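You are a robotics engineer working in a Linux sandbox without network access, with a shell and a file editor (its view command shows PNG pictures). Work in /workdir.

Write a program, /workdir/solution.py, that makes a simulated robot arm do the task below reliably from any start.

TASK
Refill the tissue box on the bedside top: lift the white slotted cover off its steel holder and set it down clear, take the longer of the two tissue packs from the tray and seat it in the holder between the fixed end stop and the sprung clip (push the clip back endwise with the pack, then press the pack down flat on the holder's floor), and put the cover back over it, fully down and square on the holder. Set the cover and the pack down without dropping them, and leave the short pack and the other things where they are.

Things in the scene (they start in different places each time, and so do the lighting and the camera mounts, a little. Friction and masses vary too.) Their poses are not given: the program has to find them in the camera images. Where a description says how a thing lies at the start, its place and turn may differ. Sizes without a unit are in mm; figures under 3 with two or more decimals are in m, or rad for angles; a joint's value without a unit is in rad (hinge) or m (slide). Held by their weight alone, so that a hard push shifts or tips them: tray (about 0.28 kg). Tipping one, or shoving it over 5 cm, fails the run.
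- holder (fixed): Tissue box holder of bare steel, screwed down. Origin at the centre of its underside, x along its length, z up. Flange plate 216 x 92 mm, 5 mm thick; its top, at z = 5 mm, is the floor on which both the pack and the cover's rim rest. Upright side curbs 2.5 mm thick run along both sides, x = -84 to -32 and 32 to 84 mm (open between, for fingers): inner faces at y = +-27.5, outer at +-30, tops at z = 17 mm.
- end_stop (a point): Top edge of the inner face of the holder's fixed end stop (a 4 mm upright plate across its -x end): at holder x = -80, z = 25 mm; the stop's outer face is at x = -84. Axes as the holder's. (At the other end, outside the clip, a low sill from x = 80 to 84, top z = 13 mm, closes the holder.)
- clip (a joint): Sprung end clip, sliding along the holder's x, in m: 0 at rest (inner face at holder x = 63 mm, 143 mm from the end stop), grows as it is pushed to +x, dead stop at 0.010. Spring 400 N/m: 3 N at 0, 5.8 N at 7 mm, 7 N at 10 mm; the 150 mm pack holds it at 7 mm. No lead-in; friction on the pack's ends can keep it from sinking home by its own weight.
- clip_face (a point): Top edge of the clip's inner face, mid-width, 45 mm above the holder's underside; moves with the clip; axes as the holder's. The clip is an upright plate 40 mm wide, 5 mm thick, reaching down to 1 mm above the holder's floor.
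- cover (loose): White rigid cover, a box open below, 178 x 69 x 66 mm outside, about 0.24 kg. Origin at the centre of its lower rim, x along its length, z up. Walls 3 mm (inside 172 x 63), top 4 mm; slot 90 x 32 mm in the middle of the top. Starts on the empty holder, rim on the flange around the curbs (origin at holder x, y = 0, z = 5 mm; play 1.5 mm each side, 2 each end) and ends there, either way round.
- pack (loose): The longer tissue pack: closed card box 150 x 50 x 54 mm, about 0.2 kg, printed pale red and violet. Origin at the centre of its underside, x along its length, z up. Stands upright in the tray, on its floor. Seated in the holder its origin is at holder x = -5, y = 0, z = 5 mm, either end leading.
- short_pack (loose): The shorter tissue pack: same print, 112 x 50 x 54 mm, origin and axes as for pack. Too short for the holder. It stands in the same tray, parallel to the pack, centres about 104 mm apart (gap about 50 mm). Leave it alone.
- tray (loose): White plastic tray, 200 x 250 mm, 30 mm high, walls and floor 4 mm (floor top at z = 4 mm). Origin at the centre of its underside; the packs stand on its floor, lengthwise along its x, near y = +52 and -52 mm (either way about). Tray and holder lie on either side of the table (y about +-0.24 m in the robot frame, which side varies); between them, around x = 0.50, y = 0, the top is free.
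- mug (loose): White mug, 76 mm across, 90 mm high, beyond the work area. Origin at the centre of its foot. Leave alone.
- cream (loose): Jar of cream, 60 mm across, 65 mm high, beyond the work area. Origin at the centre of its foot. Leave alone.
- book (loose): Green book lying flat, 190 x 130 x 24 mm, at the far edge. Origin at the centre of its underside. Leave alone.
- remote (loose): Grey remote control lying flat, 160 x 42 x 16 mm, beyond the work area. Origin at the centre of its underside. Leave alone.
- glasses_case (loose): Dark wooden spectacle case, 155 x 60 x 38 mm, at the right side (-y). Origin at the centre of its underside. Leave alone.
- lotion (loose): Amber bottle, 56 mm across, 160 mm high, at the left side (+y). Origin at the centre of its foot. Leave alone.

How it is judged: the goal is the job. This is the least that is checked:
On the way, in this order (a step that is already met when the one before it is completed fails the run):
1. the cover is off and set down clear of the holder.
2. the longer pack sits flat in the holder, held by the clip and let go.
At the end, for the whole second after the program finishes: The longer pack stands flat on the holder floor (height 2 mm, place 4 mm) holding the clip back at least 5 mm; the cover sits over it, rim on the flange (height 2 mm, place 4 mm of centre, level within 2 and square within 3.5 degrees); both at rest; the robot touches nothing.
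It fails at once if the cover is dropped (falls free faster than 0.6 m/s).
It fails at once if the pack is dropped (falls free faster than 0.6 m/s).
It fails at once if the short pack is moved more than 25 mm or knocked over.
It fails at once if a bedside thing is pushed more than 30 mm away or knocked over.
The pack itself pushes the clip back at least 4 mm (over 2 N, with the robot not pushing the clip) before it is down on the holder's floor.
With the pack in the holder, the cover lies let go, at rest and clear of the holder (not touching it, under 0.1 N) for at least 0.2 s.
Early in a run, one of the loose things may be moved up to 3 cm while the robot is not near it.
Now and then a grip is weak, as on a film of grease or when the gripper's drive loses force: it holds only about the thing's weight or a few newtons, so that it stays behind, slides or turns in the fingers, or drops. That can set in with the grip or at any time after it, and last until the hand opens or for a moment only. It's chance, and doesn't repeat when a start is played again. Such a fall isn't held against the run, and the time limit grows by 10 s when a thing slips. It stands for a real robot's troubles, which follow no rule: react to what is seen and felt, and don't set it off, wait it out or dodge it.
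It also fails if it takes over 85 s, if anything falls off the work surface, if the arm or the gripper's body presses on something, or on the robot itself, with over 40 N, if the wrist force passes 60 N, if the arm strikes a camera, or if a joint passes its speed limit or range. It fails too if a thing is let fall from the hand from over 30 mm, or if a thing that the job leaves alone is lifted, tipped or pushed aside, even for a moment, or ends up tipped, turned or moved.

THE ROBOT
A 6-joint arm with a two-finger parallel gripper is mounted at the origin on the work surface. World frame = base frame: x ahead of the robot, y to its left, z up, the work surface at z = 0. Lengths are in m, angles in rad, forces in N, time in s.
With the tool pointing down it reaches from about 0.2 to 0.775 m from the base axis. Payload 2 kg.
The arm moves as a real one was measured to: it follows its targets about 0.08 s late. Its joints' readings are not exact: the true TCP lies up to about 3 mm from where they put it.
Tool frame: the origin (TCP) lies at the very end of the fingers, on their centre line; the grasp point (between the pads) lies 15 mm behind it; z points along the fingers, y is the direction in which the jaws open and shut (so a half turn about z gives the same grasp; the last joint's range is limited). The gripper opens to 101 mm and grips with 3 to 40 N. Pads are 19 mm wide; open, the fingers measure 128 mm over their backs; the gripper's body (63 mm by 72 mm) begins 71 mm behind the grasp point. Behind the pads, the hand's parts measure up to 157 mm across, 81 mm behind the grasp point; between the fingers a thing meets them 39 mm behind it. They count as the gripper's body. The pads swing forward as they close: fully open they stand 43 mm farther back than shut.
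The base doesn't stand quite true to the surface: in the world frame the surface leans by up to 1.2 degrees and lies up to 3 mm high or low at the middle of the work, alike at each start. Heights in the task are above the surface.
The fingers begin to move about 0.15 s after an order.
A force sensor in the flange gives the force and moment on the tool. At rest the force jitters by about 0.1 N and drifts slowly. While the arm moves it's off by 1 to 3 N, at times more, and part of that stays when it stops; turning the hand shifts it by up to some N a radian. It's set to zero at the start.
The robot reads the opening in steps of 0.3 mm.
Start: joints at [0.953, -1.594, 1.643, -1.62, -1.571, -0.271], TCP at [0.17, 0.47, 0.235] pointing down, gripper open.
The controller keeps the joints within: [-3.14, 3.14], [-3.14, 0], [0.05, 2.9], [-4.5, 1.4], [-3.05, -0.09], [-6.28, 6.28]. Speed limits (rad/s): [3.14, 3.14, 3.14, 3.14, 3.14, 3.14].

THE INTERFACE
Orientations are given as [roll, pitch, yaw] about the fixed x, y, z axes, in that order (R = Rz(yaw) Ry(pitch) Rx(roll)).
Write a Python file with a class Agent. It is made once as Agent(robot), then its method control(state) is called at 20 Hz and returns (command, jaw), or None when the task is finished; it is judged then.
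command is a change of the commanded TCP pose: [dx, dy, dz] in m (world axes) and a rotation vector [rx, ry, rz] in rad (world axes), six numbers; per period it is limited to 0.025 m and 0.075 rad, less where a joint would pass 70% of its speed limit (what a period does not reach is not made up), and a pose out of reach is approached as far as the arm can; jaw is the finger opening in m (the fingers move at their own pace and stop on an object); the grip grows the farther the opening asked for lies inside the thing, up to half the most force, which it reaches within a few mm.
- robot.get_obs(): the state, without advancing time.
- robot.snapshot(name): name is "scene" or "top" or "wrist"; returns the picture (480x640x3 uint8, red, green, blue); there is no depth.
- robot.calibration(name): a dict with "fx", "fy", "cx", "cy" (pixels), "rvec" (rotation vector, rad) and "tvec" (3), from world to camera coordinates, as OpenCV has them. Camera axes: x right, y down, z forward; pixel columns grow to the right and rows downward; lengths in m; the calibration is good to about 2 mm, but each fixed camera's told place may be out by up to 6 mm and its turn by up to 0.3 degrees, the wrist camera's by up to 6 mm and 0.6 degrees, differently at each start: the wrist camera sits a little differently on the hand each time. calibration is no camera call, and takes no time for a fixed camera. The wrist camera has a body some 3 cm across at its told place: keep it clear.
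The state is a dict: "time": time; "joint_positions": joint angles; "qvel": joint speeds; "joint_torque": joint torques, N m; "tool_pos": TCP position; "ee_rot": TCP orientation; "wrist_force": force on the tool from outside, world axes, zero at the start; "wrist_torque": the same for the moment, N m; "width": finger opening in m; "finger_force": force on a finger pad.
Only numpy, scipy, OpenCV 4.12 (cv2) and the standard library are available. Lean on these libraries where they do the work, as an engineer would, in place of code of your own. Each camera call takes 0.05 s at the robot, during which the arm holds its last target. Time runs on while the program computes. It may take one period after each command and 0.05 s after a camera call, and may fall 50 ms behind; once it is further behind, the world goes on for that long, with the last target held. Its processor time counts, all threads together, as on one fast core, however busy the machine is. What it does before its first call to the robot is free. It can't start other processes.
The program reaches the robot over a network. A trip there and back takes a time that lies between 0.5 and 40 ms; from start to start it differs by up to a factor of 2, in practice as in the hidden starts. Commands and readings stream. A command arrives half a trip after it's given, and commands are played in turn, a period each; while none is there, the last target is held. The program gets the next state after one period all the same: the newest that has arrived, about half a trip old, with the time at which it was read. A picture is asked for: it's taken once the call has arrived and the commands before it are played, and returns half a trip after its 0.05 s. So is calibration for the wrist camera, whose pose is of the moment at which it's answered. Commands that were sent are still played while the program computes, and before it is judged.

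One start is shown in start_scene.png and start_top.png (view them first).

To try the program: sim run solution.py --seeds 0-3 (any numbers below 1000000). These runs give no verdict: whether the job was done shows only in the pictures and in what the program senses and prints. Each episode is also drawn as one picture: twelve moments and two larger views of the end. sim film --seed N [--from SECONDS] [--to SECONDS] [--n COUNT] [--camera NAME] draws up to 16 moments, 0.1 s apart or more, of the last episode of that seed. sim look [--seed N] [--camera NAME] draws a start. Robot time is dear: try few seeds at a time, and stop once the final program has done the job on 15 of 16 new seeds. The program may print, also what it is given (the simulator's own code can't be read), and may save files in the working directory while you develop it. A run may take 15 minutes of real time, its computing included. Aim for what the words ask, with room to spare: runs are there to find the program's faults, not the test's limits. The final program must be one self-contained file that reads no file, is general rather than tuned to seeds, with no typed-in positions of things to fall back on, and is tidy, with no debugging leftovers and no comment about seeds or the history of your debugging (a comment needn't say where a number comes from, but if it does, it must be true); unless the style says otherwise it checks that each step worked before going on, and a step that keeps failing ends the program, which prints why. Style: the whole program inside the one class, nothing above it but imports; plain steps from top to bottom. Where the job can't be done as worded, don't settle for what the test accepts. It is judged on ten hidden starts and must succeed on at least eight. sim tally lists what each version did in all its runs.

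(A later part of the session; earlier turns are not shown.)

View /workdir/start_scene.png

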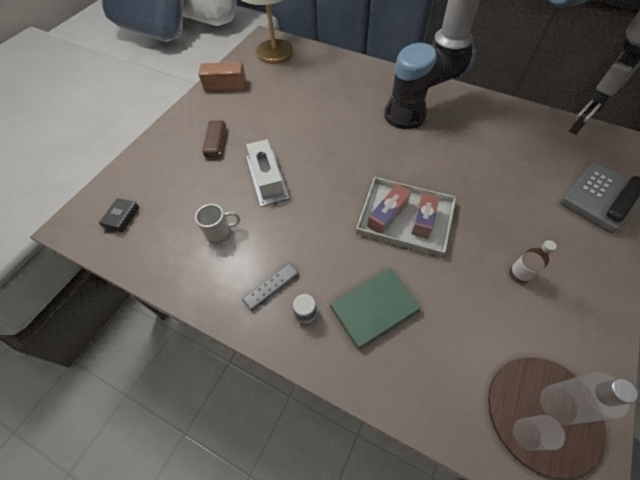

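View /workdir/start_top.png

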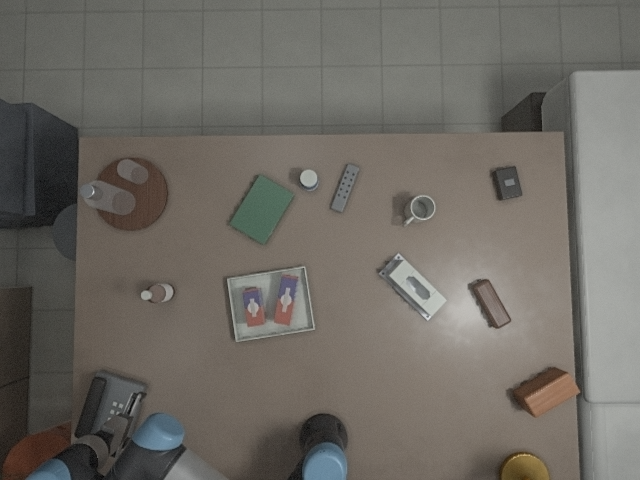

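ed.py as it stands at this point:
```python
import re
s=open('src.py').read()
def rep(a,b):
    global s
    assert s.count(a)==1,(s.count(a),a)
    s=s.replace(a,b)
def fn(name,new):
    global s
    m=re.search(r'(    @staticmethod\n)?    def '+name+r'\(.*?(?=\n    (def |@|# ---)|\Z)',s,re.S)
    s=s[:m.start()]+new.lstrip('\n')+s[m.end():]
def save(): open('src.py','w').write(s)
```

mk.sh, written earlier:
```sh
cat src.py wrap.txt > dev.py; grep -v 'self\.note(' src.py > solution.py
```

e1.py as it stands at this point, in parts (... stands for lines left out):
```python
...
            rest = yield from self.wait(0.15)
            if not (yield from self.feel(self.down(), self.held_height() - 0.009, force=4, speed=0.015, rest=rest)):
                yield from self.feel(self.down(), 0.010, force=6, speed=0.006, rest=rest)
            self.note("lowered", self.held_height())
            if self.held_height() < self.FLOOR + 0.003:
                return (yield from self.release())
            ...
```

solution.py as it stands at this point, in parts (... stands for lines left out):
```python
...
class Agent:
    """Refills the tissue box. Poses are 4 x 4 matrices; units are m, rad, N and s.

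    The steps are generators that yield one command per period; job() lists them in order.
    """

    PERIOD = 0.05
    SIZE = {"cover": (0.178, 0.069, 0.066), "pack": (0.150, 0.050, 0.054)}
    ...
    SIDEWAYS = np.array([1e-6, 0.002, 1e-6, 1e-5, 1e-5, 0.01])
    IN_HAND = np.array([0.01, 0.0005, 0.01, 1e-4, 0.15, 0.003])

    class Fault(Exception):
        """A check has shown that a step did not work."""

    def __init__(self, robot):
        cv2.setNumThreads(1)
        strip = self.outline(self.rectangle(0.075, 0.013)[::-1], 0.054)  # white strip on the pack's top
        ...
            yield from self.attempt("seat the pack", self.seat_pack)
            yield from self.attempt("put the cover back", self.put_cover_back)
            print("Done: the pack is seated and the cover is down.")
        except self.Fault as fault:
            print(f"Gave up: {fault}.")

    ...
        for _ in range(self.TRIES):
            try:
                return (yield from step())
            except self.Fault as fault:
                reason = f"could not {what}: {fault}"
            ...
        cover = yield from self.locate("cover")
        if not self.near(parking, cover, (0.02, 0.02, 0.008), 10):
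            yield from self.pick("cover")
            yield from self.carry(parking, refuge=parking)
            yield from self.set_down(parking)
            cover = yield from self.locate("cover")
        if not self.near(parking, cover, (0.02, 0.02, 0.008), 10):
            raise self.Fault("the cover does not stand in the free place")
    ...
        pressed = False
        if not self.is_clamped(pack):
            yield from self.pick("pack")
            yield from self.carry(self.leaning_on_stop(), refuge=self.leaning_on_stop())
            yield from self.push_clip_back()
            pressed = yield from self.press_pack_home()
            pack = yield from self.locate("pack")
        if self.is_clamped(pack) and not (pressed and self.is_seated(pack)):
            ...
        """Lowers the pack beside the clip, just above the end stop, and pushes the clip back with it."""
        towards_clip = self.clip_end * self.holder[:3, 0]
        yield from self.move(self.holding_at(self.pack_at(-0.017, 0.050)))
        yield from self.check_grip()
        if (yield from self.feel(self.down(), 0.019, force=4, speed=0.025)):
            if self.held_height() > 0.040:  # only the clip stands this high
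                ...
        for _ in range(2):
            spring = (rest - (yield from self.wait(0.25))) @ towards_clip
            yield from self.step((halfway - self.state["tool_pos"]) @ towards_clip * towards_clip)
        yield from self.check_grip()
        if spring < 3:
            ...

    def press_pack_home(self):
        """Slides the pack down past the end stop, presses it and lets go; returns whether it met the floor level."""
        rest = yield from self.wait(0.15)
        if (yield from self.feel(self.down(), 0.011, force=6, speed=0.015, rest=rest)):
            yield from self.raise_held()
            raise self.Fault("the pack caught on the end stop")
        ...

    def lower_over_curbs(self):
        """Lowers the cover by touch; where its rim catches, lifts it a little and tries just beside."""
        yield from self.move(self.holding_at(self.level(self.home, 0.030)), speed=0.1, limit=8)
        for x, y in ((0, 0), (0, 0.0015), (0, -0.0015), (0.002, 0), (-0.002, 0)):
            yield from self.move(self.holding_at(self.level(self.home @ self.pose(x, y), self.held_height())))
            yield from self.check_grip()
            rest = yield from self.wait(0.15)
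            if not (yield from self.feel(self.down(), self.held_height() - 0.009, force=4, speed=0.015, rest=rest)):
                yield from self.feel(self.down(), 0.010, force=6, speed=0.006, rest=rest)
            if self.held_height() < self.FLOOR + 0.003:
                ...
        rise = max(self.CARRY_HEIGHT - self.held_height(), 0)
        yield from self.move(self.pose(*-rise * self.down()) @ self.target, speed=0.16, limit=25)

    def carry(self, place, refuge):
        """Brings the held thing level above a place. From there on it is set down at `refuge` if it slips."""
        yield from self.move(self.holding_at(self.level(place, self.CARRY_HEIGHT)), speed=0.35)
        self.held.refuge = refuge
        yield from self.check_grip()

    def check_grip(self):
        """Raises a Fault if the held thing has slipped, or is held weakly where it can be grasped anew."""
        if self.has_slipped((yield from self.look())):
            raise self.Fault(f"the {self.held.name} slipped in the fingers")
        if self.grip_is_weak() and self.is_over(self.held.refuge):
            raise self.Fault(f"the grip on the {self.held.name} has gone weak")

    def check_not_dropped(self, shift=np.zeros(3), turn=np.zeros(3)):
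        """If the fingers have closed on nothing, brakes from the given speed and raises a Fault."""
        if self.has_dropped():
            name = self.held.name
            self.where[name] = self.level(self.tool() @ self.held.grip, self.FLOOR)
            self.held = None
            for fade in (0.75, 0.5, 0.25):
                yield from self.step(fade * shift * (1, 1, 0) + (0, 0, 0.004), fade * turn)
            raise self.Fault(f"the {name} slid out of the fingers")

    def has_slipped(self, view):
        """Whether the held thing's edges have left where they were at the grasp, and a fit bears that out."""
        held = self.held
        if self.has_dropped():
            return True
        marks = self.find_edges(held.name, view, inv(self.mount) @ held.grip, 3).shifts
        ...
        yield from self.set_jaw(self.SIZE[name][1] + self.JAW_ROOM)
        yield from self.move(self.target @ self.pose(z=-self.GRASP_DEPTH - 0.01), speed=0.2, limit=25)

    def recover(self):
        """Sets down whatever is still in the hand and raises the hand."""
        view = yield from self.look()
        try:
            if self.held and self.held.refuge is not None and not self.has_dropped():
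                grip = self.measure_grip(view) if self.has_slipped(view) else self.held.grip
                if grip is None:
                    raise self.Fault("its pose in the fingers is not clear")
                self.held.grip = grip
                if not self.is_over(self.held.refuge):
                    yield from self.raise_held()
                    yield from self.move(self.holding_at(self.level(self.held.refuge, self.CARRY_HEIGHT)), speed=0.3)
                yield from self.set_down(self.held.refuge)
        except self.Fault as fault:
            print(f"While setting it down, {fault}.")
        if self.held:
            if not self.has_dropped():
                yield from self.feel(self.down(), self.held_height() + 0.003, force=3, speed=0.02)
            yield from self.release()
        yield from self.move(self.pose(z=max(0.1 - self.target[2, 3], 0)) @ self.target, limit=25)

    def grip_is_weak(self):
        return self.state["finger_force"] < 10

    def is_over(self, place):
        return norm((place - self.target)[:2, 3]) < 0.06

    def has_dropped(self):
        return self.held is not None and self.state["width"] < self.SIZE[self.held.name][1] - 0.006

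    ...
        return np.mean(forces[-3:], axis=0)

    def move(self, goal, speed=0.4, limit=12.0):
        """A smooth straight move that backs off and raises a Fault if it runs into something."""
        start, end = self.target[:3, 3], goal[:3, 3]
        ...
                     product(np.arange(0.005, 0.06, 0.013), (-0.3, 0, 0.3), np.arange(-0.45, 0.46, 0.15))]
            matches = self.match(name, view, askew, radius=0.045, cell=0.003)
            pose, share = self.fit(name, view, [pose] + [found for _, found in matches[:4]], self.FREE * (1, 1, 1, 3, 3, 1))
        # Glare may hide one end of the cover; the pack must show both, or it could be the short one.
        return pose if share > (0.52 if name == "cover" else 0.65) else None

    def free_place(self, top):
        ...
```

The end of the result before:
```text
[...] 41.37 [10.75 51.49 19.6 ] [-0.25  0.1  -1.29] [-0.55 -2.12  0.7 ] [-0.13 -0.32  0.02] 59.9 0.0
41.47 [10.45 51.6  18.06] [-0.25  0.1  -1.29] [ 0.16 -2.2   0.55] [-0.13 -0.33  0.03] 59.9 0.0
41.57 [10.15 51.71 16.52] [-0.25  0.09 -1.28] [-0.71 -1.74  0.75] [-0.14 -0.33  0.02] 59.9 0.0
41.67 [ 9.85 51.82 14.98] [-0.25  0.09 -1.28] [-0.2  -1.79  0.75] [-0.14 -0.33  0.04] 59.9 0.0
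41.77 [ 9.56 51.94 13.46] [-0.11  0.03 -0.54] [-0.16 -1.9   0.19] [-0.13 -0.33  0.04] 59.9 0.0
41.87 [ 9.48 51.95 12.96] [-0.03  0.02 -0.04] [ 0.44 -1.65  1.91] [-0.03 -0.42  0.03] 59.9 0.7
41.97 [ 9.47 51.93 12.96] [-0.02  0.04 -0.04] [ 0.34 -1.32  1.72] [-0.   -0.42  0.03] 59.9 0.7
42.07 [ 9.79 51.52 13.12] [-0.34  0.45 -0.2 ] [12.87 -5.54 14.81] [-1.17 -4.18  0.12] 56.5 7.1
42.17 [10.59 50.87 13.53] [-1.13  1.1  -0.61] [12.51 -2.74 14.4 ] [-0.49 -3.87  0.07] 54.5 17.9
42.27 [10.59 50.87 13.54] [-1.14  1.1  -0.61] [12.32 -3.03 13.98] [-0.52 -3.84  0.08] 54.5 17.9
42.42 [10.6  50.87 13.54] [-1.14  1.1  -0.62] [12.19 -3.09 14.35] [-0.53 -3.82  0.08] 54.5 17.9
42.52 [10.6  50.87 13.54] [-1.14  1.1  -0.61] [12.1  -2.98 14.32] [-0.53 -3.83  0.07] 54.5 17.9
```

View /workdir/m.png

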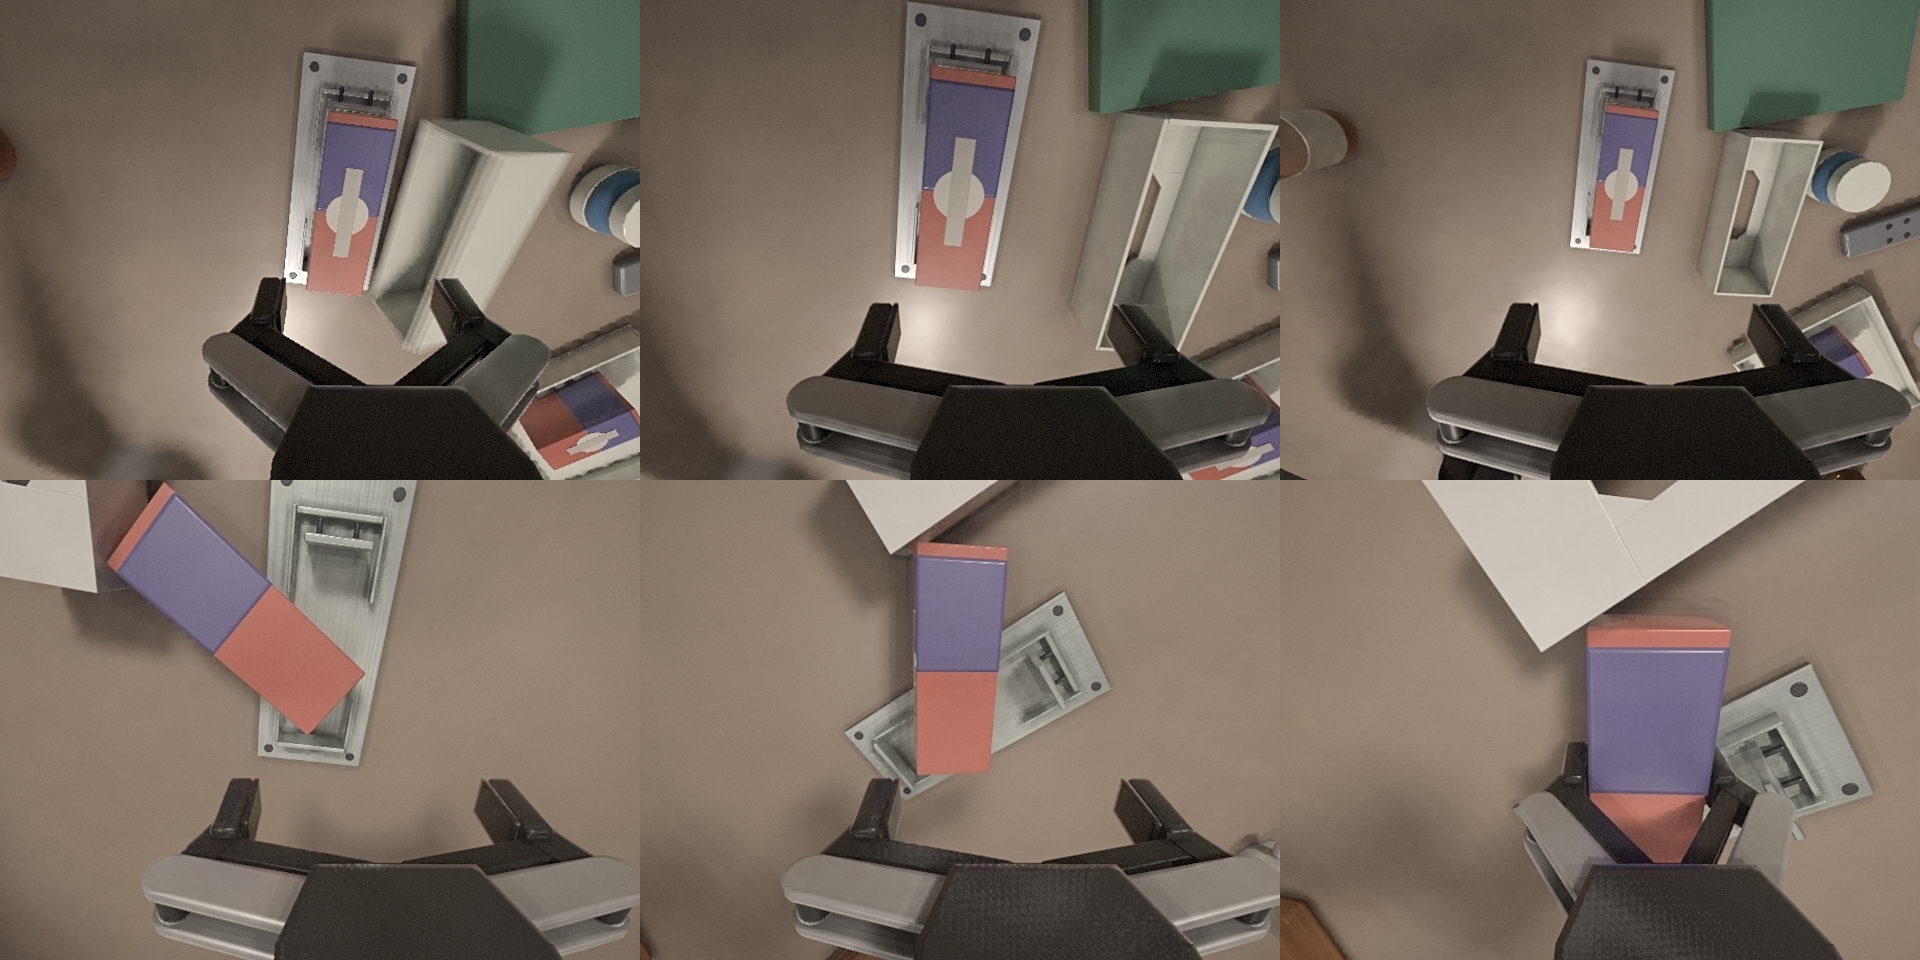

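```bash
cd /workdir; cat > e8.py <<'E'
import ed
from ed import *
rep('''the pack must show both, or it could be the short one.
        return pose if share > (0.52 if name == "cover" else 0.65)''','''a pack that fits only in part is the short one or on its side.
        return pose if share > (0.52 if name == "cover" else 0.76)''')
fn('carry','''
    def carry(self, place, refuge):
        """Brings the held thing level above a place. From there on it is set down at `refuge` if a step fails."""
        yield from self.move(self.holding_at(self.level(place, self.CARRY_HEIGHT)), speed=0.35)
        self.held.refuge = refuge
''')
fn('check_grip','''
    def check_grip(self):
        """Fails if the held thing has slipped or is held weakly."""
        if self.has_slipped((yield from self.look())):
            raise self.Fault(f"the {self.held.name} slipped in the fingers")
        if self.grip_is_weak():
            raise self.Fault(f"the grip on the {self.held.name} has gone weak")

    def allow_for_slip(self):
        """If the held thing has slipped, takes its new pose in the fingers as the grip."""
        held = self.held
        view = yield from self.look()
        yield from self.check_not_dropped()
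        if self.has_slipped(view):
            grip = self.measure_grip(view)
            if grip is None:
                raise self.Fault(f"the {held.name} slipped and its pose in the fingers is not clear")
            print(f"At {self.state['time']:.1f} s, allowing for a slip of the {held.name}.")
            held.grip = grip
            held.marks = self.find_edges(held.name, view, inv(self.mount) @ grip, 3).shifts
''')
rep('''refuge=parking)
''','''refuge=parking)
            yield from self.allow_for_slip()
''')
rep('''refuge=self.leaning_on_stop())
''','''refuge=self.leaning_on_stop())
            yield from self.check_grip()
''')
rep('''        yield from self.move(self.holding_at(self.level(self.home, 0.030)), speed=0.1, limit=8)
''','''        yield from self.allow_for_slip()
        yield from self.move(self.holding_at(self.level(self.home, self.held_height())))
        yield from self.move(self.holding_at(self.level(self.home, 0.030)), speed=0.1, limit=8)
''')
rep('''            yield from self.move(self.holding_at(self.level(self.home @ self.pose(x, y), self.held_height())))
            yield from self.check_grip()
''','''            yield from self.allow_for_slip()
            yield from self.move(self.holding_at(self.level(self.home @ self.pose(x, y), self.held_height())))
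''')
rep('''self.held_height() - 0.009, force=4, speed=0.015, rest=rest)):''','''gap, force=4, speed=0.015, rest=rest)):''')
rep('''            rest = yield from self.wait(0.15)
            if not''','''            rest = yield from self.wait(0.2)
            gap = max(self.held_height() - 0.009, 0)
            if not''')
rep('''            self.note("lowered"''','''            yield from self.allow_for_slip()
            self.note("lowered"''')
fn('recover','''
    def recover(self):
        """Sets down whatever is still in the hand and raises the hand."""
        try:
            if self.held and self.held.refuge is not None:
                yield from self.allow_for_slip()
                if norm((self.held.refuge - self.target)[:2, 3]) > 0.06:
                    yield from self.raise_held()
                    yield from self.carry(self.held.refuge, self.held.refuge)
                yield from self.set_down(self.held.refuge)
        except self.Fault as fault:
            print(f"While setting it down, {fault}.")
        try:
            if self.held:
                yield from self.feel(self.down(), self.held_height() + 0.003, force=3, speed=0.02)
                yield from self.release()
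        except self.Fault as fault:
            print(f"While lowering it on the spot, {fault}.")
        yield from self.move(self.pose(z=max(0.1 - self.target[2, 3], 0)) @ self.target, limit=25)
''')
rep('''    def is_over(self, place):
        return norm((place - self.target)[:2, 3]) < 0.06

''','')
rep('''    class Fault(Exception):
        """A check has shown that a step did not work."""

''','')
rep('''job() lists them in order.
''','''job() lists them in order.
    A step whose check fails raises a RuntimeError with the reason, and is tried again.
''')
ed.s=ed.s.replace('self.Fault','RuntimeError').replace('and raises a Fault','and fails')
save()
E
python3 e8.py; sh mk.sh; awk 'length>120' solution.py; cat solution.py | head -430
```

```bash
cd /workdir; tail -n +431 solution.py
```

```text
            pose, share = self.fit(name, view, [pose] + [found for _, found in matches[:4]], self.FREE * (1, 1, 1, 3, 3, 1))
from itertools import product
from types import SimpleNamespace

import cv2
import numpy as np
from numpy.linalg import inv, norm
from scipy.optimize import least_squares
from scipy.spatial.transform import Rotation


class Agent:
    """Refills the tissue box. Poses are 4 x 4 matrices; units are m, rad, N and s.

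    The steps are generators that yield one command per period; job() lists them in order.
    A step whose check fails raises a RuntimeError with the reason, and is tried again.
    """

    PERIOD = 0.05
    SIZE = {"cover": (0.178, 0.069, 0.066), "pack": (0.150, 0.050, 0.054)}
    SLOT = np.array([(45, 5), (45, -5), (33, -16), (-33, -16), (-45, -5), (-45, 5), (-33, 16), (33, 16)]) / 1000
    FLOOR = 0.005  # top of the holder's flange
    OPEN = 0.101
    JAW_ROOM = 0.010  # opening beyond a thing's width while the fingers pass it
    GRASP_DEPTH = 0.047  # TCP below a thing's top face
    HOVER = 0.03  # TCP above a thing's top face while looking at it
    CARRY_HEIGHT = 0.085  # underside of a carried thing above the table
    TRIES = 4

    # How far a fit may expect to move a guess: x, y, z, roll, pitch, yaw.
    FREE = np.array([0.01, 0.01, 0.01, 0.05, 0.05, 0.05])
    FLAT = np.array([0.003, 0.003, 1e-5, 1e-4, 1e-4, 0.02])
    SIDEWAYS = np.array([1e-6, 0.002, 1e-6, 1e-5, 1e-5, 0.01])
    IN_HAND = np.array([0.01, 0.0005, 0.01, 1e-4, 0.15, 0.003])

    def __init__(self, robot):
        cv2.setNumThreads(1)
        strip = self.outline(self.rectangle(0.075, 0.013)[::-1], 0.054)  # white strip on the pack's top
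        screw = 0.004 * np.array([(np.cos(a), np.sin(a)) for a in np.radians(range(0, 360, 24))])
        self.edges = {
            "cover": np.vstack([self.outline(self.rectangle(0.178, 0.069), 0.066, wall=0.066),
                                self.outline(self.SLOT, 0.066, wall=0.004)]),
            "pack": np.vstack([self.outline(self.rectangle(0.150, 0.050), 0.054, wall=0.054),
                               strip[abs(strip[:, 0, 0]) > 0.019]]),
            "holder": np.vstack([self.outline(screw + place, 0.0055) for place in self.rectangle(0.196, 0.072)]),
        }
        self.robot = robot
        self.state = robot.get_obs()
        self.target = self.tool()
        self.jaw = self.OPEN
        self.lens, wrist = self.calibration("wrist")
        self.mount = self.told_mount = inv(wrist @ self.tool())  # the wrist camera in the tool frame
        self.where = {}  # last known poses of the cover and the pack
        self.held = self.holder = self.home = self.parking = self.clip_end = None
        self.steps = self.job()

    def control(self, state):
        self.state = state
        command = next(self.steps, None)
        return None if command is None else (command, self.jaw)

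    # ---------------------------------------------------------------- the job

    def job(self):
        try:
            yield from self.attempt("survey the table", self.survey)
            yield from self.attempt("measure the covered holder", self.measure_holder)
            yield from self.attempt("take the cover off", self.take_cover_off)
            yield from self.attempt("find the clip", self.find_clip)
            yield from self.attempt("seat the pack", self.seat_pack)
            yield from self.attempt("put the cover back", self.put_cover_back)
            print("Done: the pack is seated and the cover is down.")
        except RuntimeError as fault:
            print(f"Gave up: {fault}.")

    def attempt(self, what, step):
        """Runs a step until its checks pass, freeing the hand after each failure."""
        for _ in range(self.TRIES):
            try:
                return (yield from step())
            except RuntimeError as fault:
                reason = f"could not {what}: {fault}"
            print(f"At {self.state['time']:.1f} s, {reason}.")
            yield from self.recover()
        raise RuntimeError(reason)

    def survey(self):
        """Finds the cover, the longer pack and a free place for the cover in the top picture."""
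        yield from self.step()
        lens, eye = self.calibration("top")
        top = self.view(self.robot.snapshot("top"), lens=lens, eye=eye)
        for name, turn in (("cover", 180), ("pack", 360)):
            guesses = [self.pose(0.5, 0, self.FLOOR, yaw=yaw) for yaw in np.radians(range(0, turn, 10))]
            score, self.where[name] = self.match(name, top, guesses, radius=0.5, cell=0.005)[0]
            if score < 0.6:
                raise RuntimeError(f"the {name} is not in the top picture")
        self.parking = self.free_place(top)

    def measure_holder(self):
        """Three wrist views of the cover give the true camera mount and the holder's pose."""
        cover = self.facing(self.where["cover"], self.target)
        side = np.copysign(1, self.target[:3, 0] @ cover[:3, 1])
        views, poses = [], []
        for height, angles in ((0.07, (0, 0, 1.4 * side)), (0.08, (0.11, -0.5, 0)), (self.HOVER, (0, 0, 0))):
            top_face = cover @ self.pose(0, 0, self.SIZE["cover"][2], *angles)
            yield from self.move(top_face @ self.viewpoint("cover", height))
            views.append((yield from self.look()))
            cover = self.recognise("cover", views[-1], cover)
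            if cover is None:
                raise RuntimeError("the wrist camera does not see the cover")
            poses.append(cover)
        self.home = self.where["cover"] = self.calibrate(views, poses)
        self.holder = self.home @ self.pose(z=-self.FLOOR)

    def take_cover_off(self):
        parking = self.facing(self.level(self.parking, 0), self.holder)
        cover = yield from self.locate("cover")
        if not self.near(parking, cover, (0.02, 0.02, 0.008), 10):
            yield from self.pick("cover")
            yield from self.carry(parking, refuge=parking)
            yield from self.allow_for_slip()
            yield from self.set_down(parking)
            cover = yield from self.locate("cover")
        if not self.near(parking, cover, (0.02, 0.02, 0.008), 10):
            raise RuntimeError("the cover does not stand in the free place")

    def find_clip(self):
        """Places the bare holder by its screws, and looks for the clip's two dark springs at the near end."""
        yield from self.move(self.holder @ self.pose(0, self.mount[1, 3], 0.095, roll=np.pi))
        view = yield from self.look()
        holder, share = self.fit("holder", view, [self.holder], self.FLAT)
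        if share < 0.5:
            raise RuntimeError("the holder's screws are not where the cover stood")
        self.holder = holder

        across = np.linspace(-0.02, 0.02, 81)
        points = np.array(list(product(np.linspace(0.070, 0.076, 7), across, [0.009])))
        pixels = np.float32(self.project(view.lens, view.eye @ holder, points)).reshape(7, -1, 2)
        darkness = cv2.remap(view.likeness["holder"], pixels, None, cv2.INTER_LINEAR).mean(0)
        springs = min(darkness[abs(across - y) < 0.003].max() for y in (-0.012, 0.012))
        floor = np.median(darkness[abs(abs(across) - 0.012) > 0.005])
        self.clip_end = 1 if springs > floor + 0.25 else -1

    def seat_pack(self):
        pack = yield from self.locate("pack")
        pressed = False
        if not self.is_clamped(pack):
            yield from self.pick("pack")
            yield from self.carry(self.leaning_on_stop(), refuge=self.leaning_on_stop())
            yield from self.check_grip()
            yield from self.push_clip_back()
            pressed = yield from self.press_pack_home()
            pack = yield from self.locate("pack")
        if self.is_clamped(pack) and not (pressed and self.is_seated(pack)):
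            yield from self.press_with_fingertips(pack)
            pack = yield from self.locate("pack")
        if not self.is_seated(pack):
            raise RuntimeError("the pack is not flat between the end stop and the clip")

    def push_clip_back(self):
        """Lowers the pack beside the clip, just above the end stop, and pushes the clip back with it."""
        towards_clip = self.clip_end * self.holder[:3, 0]
        yield from self.move(self.holding_at(self.pack_at(-0.017, 0.050)))
        yield from self.check_grip()
        if (yield from self.feel(self.down(), 0.019, force=4, speed=0.025)):
            if self.held_height() > 0.040:  # only the clip stands this high
                self.clip_end *= -1
                self.held.refuge = self.leaning_on_stop()
            yield from self.raise_held()
            raise RuntimeError("the pack came down on top of the clip or the end stop")

        rest = yield from self.wait(0.3)
        early = yield from self.feel(towards_clip, 0.012, force=10, speed=0.015, rest=rest)
        if early or not (yield from self.feel(towards_clip, 0.008, force=9.5, speed=0.005, rest=rest)):
            raise RuntimeError("the clip's dead stop was not felt where it should be")

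        # At the dead stop the pack has 3 mm to spare. The arm yields to the spring, so go by where it really is.
        halfway = self.state["tool_pos"] - 0.0015 * towards_clip
        for _ in range(2):
            spring = (rest - (yield from self.wait(0.25))) @ towards_clip
            yield from self.step((halfway - self.state["tool_pos"]) @ towards_clip * towards_clip)
        yield from self.check_grip()
        if spring < 3:
            raise RuntimeError(f"the clip pushes back with only {spring:.1f} N")

    def press_pack_home(self):
        """Slides the pack down past the end stop, presses it and lets go; returns whether it met the floor level."""
        rest = yield from self.wait(0.15)
        if (yield from self.feel(self.down(), 0.011, force=6, speed=0.015, rest=rest)):
            yield from self.raise_held()
            raise RuntimeError("the pack caught on the end stop")
        self.held.refuge = None
        yield from self.step(-0.001 * self.clip_end * self.holder[:3, 0])
        yield from self.feel(self.down(), 0.011, force=8, speed=0.015, rest=rest)
        firm = yield from self.feel(self.down(), self.held_height() + 0.001, force=12, speed=0.006, rest=rest)
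        low = self.held_height() < self.FLOOR + 0.002
        slipped = self.has_slipped((yield from self.look()))
        yield from self.release()
        return firm and low and not slipped

    def press_with_fingertips(self, pack):
        """Presses on the middle of a pack that the clip may be holding off the floor."""
        top = pack @ self.pose(z=self.SIZE["pack"][2])
        top = self.facing(self.level(top, self.height(top)), self.target)
        yield from self.set_jaw(0.0)
        yield from self.move(top @ self.pose(z=0.008, roll=np.pi))
        yield from self.feel(self.down(), 0.03, force=12)
        yield from self.move(top @ self.pose(z=self.HOVER, roll=np.pi), limit=np.inf)

    def put_cover_back(self):
        cover = yield from self.locate("cover")
        if not self.is_home(cover):
            yield from self.pick("cover")
            yield from self.carry(self.home, refuge=self.level(self.parking, 0))
            yield from self.lower_over_curbs()
            cover = yield from self.locate("cover")
        if not self.is_home(cover):
            raise RuntimeError("the cover is not down and square on the flange")

    def lower_over_curbs(self):
        """Lowers the cover by touch; where its rim catches, lifts it a little and tries just beside."""
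        yield from self.allow_for_slip()
        yield from self.move(self.holding_at(self.level(self.home, self.held_height())))
        yield from self.move(self.holding_at(self.level(self.home, 0.030)), speed=0.1, limit=8)
        for x, y in ((0, 0), (0, 0.0015), (0, -0.0015), (0.002, 0), (-0.002, 0)):
            yield from self.allow_for_slip()
            yield from self.move(self.holding_at(self.level(self.home @ self.pose(x, y), self.held_height())))
            rest = yield from self.wait(0.2)
            gap = max(self.held_height() - 0.009, 0)
            if not (yield from self.feel(self.down(), gap, force=4, speed=0.015, rest=rest)):
                yield from self.feel(self.down(), 0.010, force=6, speed=0.006, rest=rest)
            yield from self.allow_for_slip()
            if self.held_height() < self.FLOOR + 0.003:
                return (yield from self.release())
            yield from self.move(self.pose(z=0.004) @ self.target, limit=np.inf)
        raise RuntimeError("the cover's rim keeps catching on the holder")

    def pack_at(self, x, z):
        """A level pose in the holder, x counted towards the clip."""
        return self.holder @ self.pose(self.clip_end * x, 0, z)

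    def leaning_on_stop(self):
        """Where the pack can rest short of the clip: one end on the floor, the other on the end stop."""
        return self.pack_at(-0.020, 0.016) @ self.pose(pitch=0.147 * self.clip_end)

    def is_home(self, cover):
        return self.near(self.home, cover, (0.003, 0.003, 0.002), 2)

    def is_clamped(self, pack):
        return self.near(self.pack_at(-0.005, self.FLOOR), pack, (0.004, 0.0035, 0.018), 9)

    def is_seated(self, pack):
        _, _, height, _, pitch, _ = self.offset(self.holder, pack)
        return self.is_clamped(pack) and height < self.FLOOR + 0.002 and abs(pitch) < 0.045

    # ---------------------------------------------------------------- handling

    def locate(self, name):
        """Measures a thing from just above it; searches from higher up if it is not where it was left."""
        guess = self.where[name]
        self.jaw = self.OPEN
        for _ in range(4):
            top = guess @ self.pose(z=self.SIZE[name][2])
            above = self.facing(self.level(top, self.height(top)), self.target)
            yield from self.move(above @ self.viewpoint(name, self.HOVER))
            yield from self.set_jaw(self.OPEN)
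            pose = self.recognise(name, (yield from self.look()), guess)
            if pose is None:
                yield from self.move(self.level(above, 0.22) @ self.pose(roll=np.pi))
                turned = [self.level(above, 0.015) @ self.pose(yaw=yaw) for yaw in np.radians(range(0, 360, 10))]
                score, pose = self.match(name, (yield from self.look()), turned, radius=0.2, cell=0.004)[0]
                if score < 0.5:
                    break
            elif self.near(guess, pose, (0.012, 0.012, 0.02), (45, 45, 8)):
                self.where[name] = pose
                return pose
            guess = pose
        raise RuntimeError(f"the {name} cannot be found the right way up")

    def pick(self, name):
        """Grasps a located thing across its middle, lifts it and checks that it has come along."""
        _, width, height = self.SIZE[name]
        top = self.where[name] @ self.pose(z=height)
        if top[:3, 2] @ self.holder[:3, 2] > np.cos(0.04):  # it stands flat: the lean is measuring noise
            top = self.level(top, self.height(top))
        pose = top @ self.pose(z=-height)
        grasp = self.facing(top, self.target) @ self.pose(z=-self.GRASP_DEPTH, roll=np.pi)
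        self.jaw = width + self.JAW_ROOM
        yield from self.move(grasp @ self.pose(z=-self.GRASP_DEPTH - 0.003))
        yield from self.set_jaw(width + self.JAW_ROOM)
        if name == "cover":
            yield from self.move(grasp, speed=0.1, limit=8)
        else:  # on the last stretch a finger could meet the tray's rim; then grasp that much higher
            yield from self.move(grasp @ self.pose(z=-0.011), speed=0.1, limit=8)
            if (yield from self.feel(grasp[:3, 2], 0.011, force=4, speed=0.016)):
                yield from self.move(self.target @ self.pose(z=-0.005), limit=np.inf)
        self.jaw = width - 0.014
        yield from self.wait(0.25)
        view = yield from self.look()
        if abs(self.state["width"] - width) > 0.003 or self.grip_is_weak():
            yield from self.set_jaw(width + self.JAW_ROOM)
            raise RuntimeError(f"the fingers got no firm hold of the {name}")
        gripped, share = self.fit(name, view, [pose], self.SIDEWAYS)
        self.held = SimpleNamespace(name=name, grip=inv(view.tool) @ gripped, refuge=pose,
                                    marks=self.find_edges(name, view, view.eye @ gripped, 3).shifts)
        yield from self.raise_held()
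        yield from self.check_grip()

    def raise_held(self):
        rise = max(self.CARRY_HEIGHT - self.held_height(), 0)
        yield from self.move(self.pose(*-rise * self.down()) @ self.target, speed=0.16, limit=25)

    def carry(self, place, refuge):
        """Brings the held thing level above a place. From there on it is set down at `refuge` if a step fails."""
        yield from self.move(self.holding_at(self.level(place, self.CARRY_HEIGHT)), speed=0.35)
        self.held.refuge = refuge

    def check_grip(self):
        """Fails if the held thing has slipped or is held weakly."""
        if self.has_slipped((yield from self.look())):
            raise RuntimeError(f"the {self.held.name} slipped in the fingers")
        if self.grip_is_weak():
            raise RuntimeError(f"the grip on the {self.held.name} has gone weak")

    def allow_for_slip(self):
        """If the held thing has slipped, takes its new pose in the fingers as the grip."""
        held = self.held
        view = yield from self.look()
        yield from self.check_not_dropped()
        if self.has_slipped(view):
            grip = self.measure_grip(view)
            if grip is None:
                raise RuntimeError(f"the {held.name} slipped and its pose in the fingers is not clear")
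            print(f"At {self.state['time']:.1f} s, allowing for a slip of the {held.name}.")
            held.grip = grip
            held.marks = self.find_edges(held.name, view, inv(self.mount) @ grip, 3).shifts

    def check_not_dropped(self, shift=np.zeros(3), turn=np.zeros(3)):
        """If the fingers have closed on nothing, brakes from the given speed and fails."""
        if self.has_dropped():
            name = self.held.name
            self.where[name] = self.level(self.tool() @ self.held.grip, self.FLOOR)
            self.held = None
            for fade in (0.75, 0.5, 0.25):
                yield from self.step(fade * shift * (1, 1, 0) + (0, 0, 0.004), fade * turn)
            raise RuntimeError(f"the {name} slid out of the fingers")

    def has_slipped(self, view):
        """Whether the held thing's edges have left where they were at the grasp, and a fit bears that out."""
        held = self.held
        if self.has_dropped():
            return True
        marks = self.find_edges(held.name, view, inv(self.mount) @ held.grip, 3).shifts
        if self.lesser_share(held.name, abs(marks - held.marks) < 1.3, np.isfinite(held.marks)) > 0.5:
            return False
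        grip = self.measure_grip(view)
        return grip is None or not self.near(held.grip, grip, 0.0015, 1)

    def measure_grip(self, view):
        """How a thing that may have slid or turned now hangs in the fingers, or None if that is not clear."""
        held = self.held
        guesses = [view.tool @ held.grip @ self.pose(z=0.035, pitch=pitch) @ self.pose(z=-0.035 - sag)
                   for pitch, sag in product(np.radians(range(-40, 41, 5)), np.arange(-0.005, 0.031, 0.005))]
        guesses.sort(key=lambda guess: -self.find_edges(held.name, view, view.eye @ guess, 5).strength)
        pose, share = self.fit(held.name, view, [view.tool @ held.grip] + guesses[:4], self.IN_HAND)
        return inv(view.tool) @ pose if share > 0.6 else None

    def set_down(self, place):
        """Lowers the held thing on to a place below it, by touch at the end, and lets go."""
        above = self.pose(*(self.height(place) - self.held_height()) * self.down()) @ place
        yield from self.move(self.holding_at(above))
        yield from self.move(self.holding_at(self.pose(*-0.007 * self.down()) @ place), speed=0.15, limit=8)
        if not (yield from self.feel(self.down(), 0.02, force=3)):
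            print(f"The {self.held.name} was lowered all the way but gave no firm touch.")
        yield from self.release()

    def release(self):
        """Opens the fingers and draws the hand back."""
        name, pose = self.held.name, self.target @ self.held.grip
        self.where[name] = self.level(pose, self.FLOOR) if self.has_dropped() else pose
        self.held = None
        yield from self.set_jaw(self.SIZE[name][1] + self.JAW_ROOM)
        yield from self.move(self.target @ self.pose(z=-self.GRASP_DEPTH - 0.01), speed=0.2, limit=25)

    def recover(self):
        """Sets down whatever is still in the hand and raises the hand."""
        try:
            if self.held and self.held.refuge is not None:
                yield from self.allow_for_slip()
                if norm((self.held.refuge - self.target)[:2, 3]) > 0.06:
                    yield from self.raise_held()
                    yield from self.carry(self.held.refuge, self.held.refuge)
                yield from self.set_down(self.held.refuge)
        except RuntimeError as fault:
            print(f"While setting it down, {fault}.")
        try:
            if self.held:
                yield from self.feel(self.down(), self.held_height() + 0.003, force=3, speed=0.02)
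                yield from self.release()
        except RuntimeError as fault:
            print(f"While lowering it on the spot, {fault}.")
        yield from self.move(self.pose(z=max(0.1 - self.target[2, 3], 0)) @ self.target, limit=25)

    def grip_is_weak(self):
        return self.state["finger_force"] < 10

    def has_dropped(self):
        return self.held is not None and self.state["width"] < self.SIZE[self.held.name][1] - 0.006

    def holding_at(self, pose):
        """The tool pose that puts the held thing at a pose, whichever way round is nearer."""
        return self.facing(pose, self.target @ self.held.grip) @ inv(self.held.grip)

    def held_height(self):
        return self.height(self.target @ self.held.grip)

    # ---------------------------------------------------------------- moving

    def tool(self):
        return self.pose(*self.state["tool_pos"], *self.state["ee_rot"])

    def step(self, shift=(0, 0, 0), turn=(0, 0, 0)):
        """One period's command."""
        self.target = self.pose(*shift) @ self.target
        self.target[:3, :3] = Rotation.from_rotvec(turn).as_matrix() @ self.target[:3, :3]
        yield np.r_[shift, turn].astype(float)

    def wait(self, seconds):
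        """Holds still; returns the mean of the last few force readings."""
        forces = []
        for _ in range(round(seconds / self.PERIOD)):
```

```text
            yield from self.step()
            forces.append(self.state["wrist_force"])
        return np.mean(forces[-3:], axis=0)

    def move(self, goal, speed=0.4, limit=12.0):
        """A smooth straight move that backs off and fails if it runs into something."""
        start, end = self.target[:3, 3], goal[:3, 3]
        turn = Rotation.from_matrix(goal[:3, :3] @ self.target[:3, :3].T).as_rotvec()
        length, angle = norm(end - start), norm(turn)
        x, y, _ = np.linspace(start, end, 11).T
        swing = 10 * np.diff(np.arctan2(y, x))  # turning rate of the first joint, per whole move
        joint_turn = max(abs(swing).max(), abs(swing - turn[2]).max())
        seconds = max(1.5 * length / speed, 1.5 * angle / 1.4, 1.5 * joint_turn / 1.85,
                      np.sqrt(6 * length / 1.5), np.sqrt(6 * angle / 6.0))
        s = np.linspace(0, 1, int(seconds / self.PERIOD) + 2)
        rest = self.state["wrist_force"]
        for share in np.diff(3 * s ** 2 - 2 * s ** 3):
            yield from self.step(share * (end - start), share * turn)
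            force = self.state["wrist_force"] - rest
            if norm(force) > limit:
                yield from self.step(self.state["tool_pos"] - self.target[:3, 3] + 0.003 * force / norm(force))
                yield from self.wait(0.3)
                raise RuntimeError("the hand ran into something")
            yield from self.check_not_dropped(share * (end - start), share * turn)

    def set_jaw(self, width):
        self.jaw = width
        for _ in range(30):
            if abs(self.state["width"] - width) < 0.0015:
                break
            yield from self.step()

    def feel(self, direction, distance, force, speed=0.01, rest=None):
        """Creeps along a direction; returns whether it met the force within the distance."""
        if rest is None:
            rest = yield from self.wait(0.25)
        count = max(int(np.ceil(distance / speed / self.PERIOD)), 1)
        for stride in [distance / count] * count + [0.0] * 3:
            yield from self.step(stride * direction)
            yield from self.check_not_dropped()
            if (rest - self.state["wrist_force"]) @ direction > force:
                yield from self.step((self.state["tool_pos"] - self.target[:3, 3]) @ direction * direction)
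                return True
        return False

    # ---------------------------------------------------------------- seeing

    def calibration(self, name):
        """The camera matrix and the told world-to-camera pose."""
        c = self.robot.calibration(name)
        pose = self.pose(*c["tvec"], *Rotation.from_rotvec(c["rvec"]).as_euler("xyz"))
        return np.array([[c["fx"], 0, c["cx"]], [0, c["fy"], c["cy"]], [0, 0, 1]]), pose

    def look(self):
        """Lets the arm come to rest and takes a wrist picture."""
        yield from self.wait(0.2)
        image = self.robot.snapshot("wrist")
        self.state = self.robot.get_obs()
        if not self.near(self.target, self.tool(), 0.003, 1):  # what a speed limit cut off is not made up
            self.target = self.tool()
        return self.wrist_view(image, self.tool(), self.state["width"])

    @staticmethod
    def view(image, **camera):
        """A picture with the colour measures that tell the things from their surroundings."""
        rgb = image.astype(np.float32)
        r, g, b = cv2.split(cv2.log(rgb + 10))
        likeness = {"cover": cv2.min(g, b) - cv2.absdiff(r, b),
                    "pack": cv2.max(r, b) - g + 0.5 * cv2.max(b - r, 0),
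                    "holder": -g}
        return SimpleNamespace(rgb=rgb, hue=cv2.merge([r - g, b - g]), likeness=likeness, **camera)

    def wrist_view(self, image, tool, width):
        """A wrist picture with a mask of what the gripper hides."""
        half = width / 2
        tip = np.sqrt(0.055 ** 2 - (half + 0.0032) ** 2) - 0.055  # the pads swing back as they open
        parts = [list(product((-0.033, 0.033), (-0.036, 0.036), (-0.14, -0.107)))]
        for side in (-1, 1):
            across = (side * (half - 0.004), side * (half + 0.018))
            parts.append(list(product((-0.013, 0.013), across, (tip - 0.035, tip + 0.004))))
            parts.append([*product((-0.013, 0.013), across, [tip - 0.03]),
                          *product((-0.02, 0.02), (side * half, side * (half + 0.034)), [tip - 0.04]),
                          *product((-0.02, 0.02), (0, side * 0.05), [-0.11])])
        hidden = np.zeros(image.shape[:2], np.uint8)
        for part in parts:
            pixels = self.project(self.lens, inv(self.mount), np.array(part))
            cv2.fillConvexPoly(hidden, cv2.convexHull(pixels.astype(np.int32)), 1)
        return self.view(image, lens=self.lens, eye=inv(tool @ self.mount), tool=tool, hidden=hidden)

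    def viewpoint(self, name, height):
        """The tool pose over a top face that puts the camera just inside its end, where no side wall shows."""
        return self.pose(self.SIZE[name][0] / 2 - 0.012 - self.mount[0, 3], self.mount[1, 3], height, roll=np.pi)

    def template(self, name, cell):
        """The top face of the cover or the pack with a border, drawn at one cell per pixel."""
        length, width, _ = self.SIZE[name]
        nx, ny = int((length / 2 + 0.018) / cell), int((width / 2 + 0.018) / cell)
        x, y = np.meshgrid(np.arange(-nx, nx + 1) * cell, np.arange(-ny, ny + 1) * cell)

        def inside(distance):
            return np.clip(0.5 - distance / cell, 0, 1)

        top = inside(np.maximum(abs(x) - length / 2, abs(y) - width / 2))
        if name == "cover":
            return np.float32(top - inside(np.hypot(np.maximum(abs(x) - 0.029, 0), y) - 0.016))
        top *= 1 - inside(np.minimum(np.hypot(x, y) - 0.018, np.maximum(abs(x) - 0.04, abs(y) - 0.006)))
        violet = inside(abs(x - 0.034) - 0.034)[..., None]
        return np.float32(top[..., None] * (violet * (0.05, 0.38) + (1 - violet) * (0.5, 0.0)))

    def match(self, name, view, guesses, radius, cell):
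        """Slides each guessed pose in its own plane to where the top face matches; best (score, pose) first."""
        template = self.template(name, cell)
        n = int(radius / cell)
        half = np.array(template.shape[1::-1]) // 2 + n
        image = view.likeness[name] if name == "cover" else view.hue
        metres_per_pixel = norm((view.eye @ guesses[0])[:3, 3]) / view.lens[0, 0]
        image = cv2.GaussianBlur(image, (0, 0), 0.5 * cell / metres_per_pixel)
        grid = np.array([[cell, 0, -half[0] * cell], [0, cell, -half[1] * cell], [0, 0, self.SIZE[name][2]], [0, 0, 1]])
        results = []
        for guess in guesses:
            flat = cv2.warpPerspective(image, view.lens @ view.eye[:3] @ guess @ grid, tuple(2 * half + 1),
                                       flags=cv2.INTER_LINEAR | cv2.WARP_INVERSE_MAP, borderMode=cv2.BORDER_REPLICATE)
            _, score, _, (i, j) = cv2.minMaxLoc(cv2.matchTemplate(flat, template, cv2.TM_CCOEFF_NORMED))
            results.append((score, guess @ self.pose((i - n) * cell, (j - n) * cell)))
        return sorted(results, key=lambda result: -result[0])

    def recognise(self, name, view, guess):
        """The pose of a thing that lies near a guess, level or askew, or None."""
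        turned = [guess @ self.pose(yaw=yaw) for yaw in np.radians(range(-16, 17, 4))]
        score, rough = self.match(name, view, turned, radius=0.05, cell=0.002)[0]
        if score < 0.45:
            return None
        starts = [rough @ self.pose(x, y) for y, x in product((0, -0.002, 0.002), (0, -0.004, 0.004))]
        pose, share = self.fit(name, view, starts, self.FREE)
        if share < 0.8 and self.holder is not None:
            askew = [self.level(rough, z) @ self.pose(roll=roll, pitch=pitch) for z, roll, pitch in
                     product(np.arange(0.005, 0.06, 0.013), (-0.3, 0, 0.3), np.arange(-0.45, 0.46, 0.15))]
            matches = self.match(name, view, askew, radius=0.045, cell=0.003)
            pose, share = self.fit(name, view, [pose] + [found for _, found in matches[:4]], self.FREE * (1, 1, 1, 3, 3, 1))
        # Glare may hide one end of the cover; a pack that fits only in part is the short one or on its side.
        return pose if share > (0.52 if name == "cover" else 0.76) else None

    def free_place(self, top):
        """A place for the cover between holder and tray, on bare table and out of the pack's way if possible."""
        cell, corner = 0.005, np.array([0.0, -0.7])
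        grid = np.array([[cell, 0, corner[0]], [0, cell, corner[1]], [0, 0, 0], [0, 0, 1]])
        warmth = cv2.warpPerspective(cv2.blur(top.hue[..., 0] - top.hue[..., 1], (3, 3)), top.lens @ top.eye[:3] @ grid,
                                     (180, 280), flags=cv2.INTER_LINEAR | cv2.WARP_INVERSE_MAP)
        room = cell * cv2.distanceTransform(np.uint8(abs(warmth - np.median(warmth)) < 0.08), cv2.DIST_L2, 5)

        holder, pack = self.where["cover"][:2, 3], self.where["pack"][:2, 3]
        along = (pack - holder) / norm(pack - holder)
        inward = np.array([-along[1], along[0]]) * np.sign(along[1])
        a, b = (m.ravel() for m in np.meshgrid(np.arange(0.15, 0.33, 0.01), np.arange(-0.04, 0.19, 0.01)))
        places = holder + np.outer(a, along) + np.outer(b, inward)
        options = []
        for turn in np.radians(range(-80, 81, 20)):
            yaw = self.offset(np.eye(4), self.where["cover"])[5] + turn
            spine = places[:, None] + np.outer(np.linspace(-0.07, 0.07, 7), (np.cos(yaw), np.sin(yaw)))
            clear = cv2.remap(room, np.float32((spine - corner) / cell), None, cv2.INTER_LINEAR).min(1) - 0.04
            clear[norm(places, axis=1) < 0.31] = 0
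            merit = 10 * np.minimum(clear, 0.06) + b - 0.2 * a - 0.05 * abs(turn)
            i = merit.argmax()
            options.append((merit[i], clear[i], *places[i], yaw))
        _, clear, x, y, yaw = max(options)
        if clear < 0.025:
            raise RuntimeError("there is no free place for the cover")
        return self.pose(x, y, yaw=yaw)

    def find_edges(self, name, view, seen, reach):
        """Searches `reach` pixels to either side of the outline of a thing whose pose in the camera is `seen`."""
        points, along, outward, wall = self.edges[name].transpose(1, 0, 2)
        pixels = self.project(view.lens, seen, points)
        along, outward, wall = (self.project(view.lens, seen, points + shift) - pixels
                                for shift in (0.001 * along, 0.001 * outward, wall))
        normals = along[:, ::-1] * (1, -1)
        normals *= (np.sign((normals * outward).sum(1)) / norm(normals, axis=1))[:, None]

        offsets = np.arange(-reach - 1, reach + 1.01, 0.25)
        lines = np.float32(pixels[:, None] + offsets[:, None] * normals[:, None])
        sought = ~cv2.remap(view.hidden, lines, None, cv2.INTER_NEAREST, borderValue=1).any(1)
        sought &= (wall * normals).sum(1) < 1.2  # an edge whose wall is in view may not show
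        if reach > 3:
            samples = cv2.remap(view.likeness[name], lines, None, cv2.INTER_LINEAR)
            contrast = (samples[:, :-8] - samples[:, 8:]) * (1 - 0.6 * (offsets[4:-4] / reach) ** 2)
        else:
            samples = cv2.remap(view.rgb, lines, None, cv2.INTER_CUBIC)
            if name == "pack":  # shadows and glints beside the pack mislead; its colour does not
                samples = 2 * (samples - samples.mean(2, keepdims=True))
            contrast = norm(samples[:, :-8] - samples[:, 8:], axis=2) / 255
        contrast = cv2.GaussianBlur(contrast, (7, 1), 0)
        peak = contrast.argmax(1)
        found = sought & (contrast.max(1) > 0.04) & (peak > 0) & (peak < contrast.shape[1] - 1)
        pixels += offsets[4 + peak, None] * normals
        return SimpleNamespace(points=points[found], pixels=pixels[found], normals=normals[found],
                               sought=sought, found=found,
                               shifts=np.where(found, offsets[4 + peak], np.nan),
                               strength=np.minimum(contrast.max(1), 0.3)[found].sum())

    def lesser_share(self, name, good, counted):
        """The share of good outline points among the lengthwise or the crosswise ones, whichever is less."""
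        crosswise = abs(self.edges[name][:, 2, 0]) > 0.5
        return min(good[group].sum() / max(counted[group].sum(), 4) for group in (crosswise, ~crosswise))

    def misses(self, found, seen):
        """How many pixels the model's outline lies from the edges that were found."""
        return ((self.project(self.lens, seen, found.points) - found.pixels) * found.normals).sum(1)

    @staticmethod
    def solve(misses, start, noise):
        """Least squares that discounts outliers, for unknowns scaled to a prior spread of one."""
        weight = 1 / noise
        for _ in range(3):
            start = least_squares(lambda u: np.r_[weight * misses(u), u], start, method="lm", ftol=1e-3).x
            weight = 1 / noise / np.hypot(1, misses(start) / (0.2 * noise))
        return start

    def fit(self, name, view, guesses, spread, enough=0.94):
        """Fits the outline from each guess; returns the best pose and the share of its outline that was found."""
        best = (guesses[0], 0.0)
        for guess, reaches in product(guesses, ((4, 2, 2), (3, 2, 2), (12, 8, 4, 2, 2))):
            u = np.zeros(6)
            seen = view.eye @ guess
            for reach in reaches:
                found = self.find_edges(name, view, seen @ self.pose(*u * spread), reach)
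                u = self.solve(lambda v: self.misses(found, seen @ self.pose(*v * spread)), u, reach)
            change = self.pose(*u * spread)
            agrees = found.found.copy()
            agrees[found.found] = abs(self.misses(found, seen @ change)) < 1.25
            share = self.lesser_share(name, agrees, found.sought)
            if share > best[1]:
                best = (guess @ change, share)
            if share > enough:
                break
        return best

    def calibrate(self, views, poses):
        """Finds how the camera really sits on the hand, so that all views of the cover agree; returns the cover."""

        def unpack(u):
            cover = poses[-1] @ self.pose(*0.01 * u[:3], *0.03 * u[3:6])
            mount = self.told_mount @ self.pose(*0.004 * u[6:9], *0.007 * u[9:])
            return cover, mount, [inv(view.tool @ mount) @ cover for view in views]

        def misses(u):
            return np.concatenate([self.misses(*pair) for pair in zip(found, unpack(u)[2])])

        unknowns = np.zeros(12)
        seen = [view.eye @ pose for view, pose in zip(views, poses)]
        for reach in (2, 3, 2):
            found = [self.find_edges("cover", *pair, reach) for pair in zip(views, seen)]
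            unknowns = self.solve(misses, unknowns, reach)
            cover, mount, seen = unpack(unknowns)
        if np.mean(abs(misses(unknowns)) < 1) < 0.8:
            raise RuntimeError("the views of the cover do not agree")
        self.mount = mount
        return cover

    # ---------------------------------------------------------------- geometry

    @staticmethod
    def pose(x=0.0, y=0.0, z=0.0, roll=0.0, pitch=0.0, yaw=0.0):
        pose = np.eye(4)
        pose[:3, :3] = Rotation.from_euler("xyz", [roll, pitch, yaw]).as_matrix()
        pose[:3, 3] = x, y, z
        return pose

    @staticmethod
    def offset(frame, pose):
        """x, y, z, roll, pitch and yaw of a pose in a frame."""
        relative = inv(frame) @ pose
        return np.r_[relative[:3, 3], Rotation.from_matrix(relative[:3, :3]).as_euler("xyz")]

    def facing(self, pose, other):
        """The pose, given a half turn if that brings its x axis nearer the other's."""
        return pose if pose[:3, 0] @ other[:3, 0] >= 0 else pose @ self.pose(yaw=np.pi)

    def near(self, frame, pose, metres, degrees):
        error = abs(self.offset(frame, self.facing(pose, frame)))
        return np.all(error[:3] < metres) and np.all(np.degrees(error[3:]) < degrees)

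    def down(self):
        return -self.holder[:3, 2]

    def height(self, pose):
        return self.offset(self.holder, pose)[2]

    def level(self, pose, height):
        """The pose made parallel to the table, at a height above it."""
        x, y, _, _, _, yaw = self.offset(self.holder, pose)
        return self.holder @ self.pose(x, y, height, yaw=yaw)

    @staticmethod
    def project(lens, seen, points):
        rays = (points @ seen[:3, :3].T + seen[:3, 3]) @ lens.T
        return rays[:, :2] / rays[:, 2:]

    @staticmethod
    def rectangle(length, width):
        return np.array([(1, 1), (-1, 1), (-1, -1), (1, -1)]) * (length / 2, width / 2)

    @staticmethod
    def outline(corners, height, wall=0.0):
        """Points along an outline, each with its direction, its outward normal and the wall below it.

        The outline of a hole runs clockwise.
        """
        corners = np.c_[corners, np.full(len(corners), height)]
        edges = []
        for a, b in zip(corners, np.roll(corners, -1, 0)):
            along = (b - a) / norm(b - a)
            for point in np.linspace(a, b, max(int(norm(b - a) / 0.002) + 1, 3))[1:-1]:
                edges.append([point, along, np.cross(along, (0, 0, 1)), (0, 0, -wall)])
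        return np.array(edges)
```

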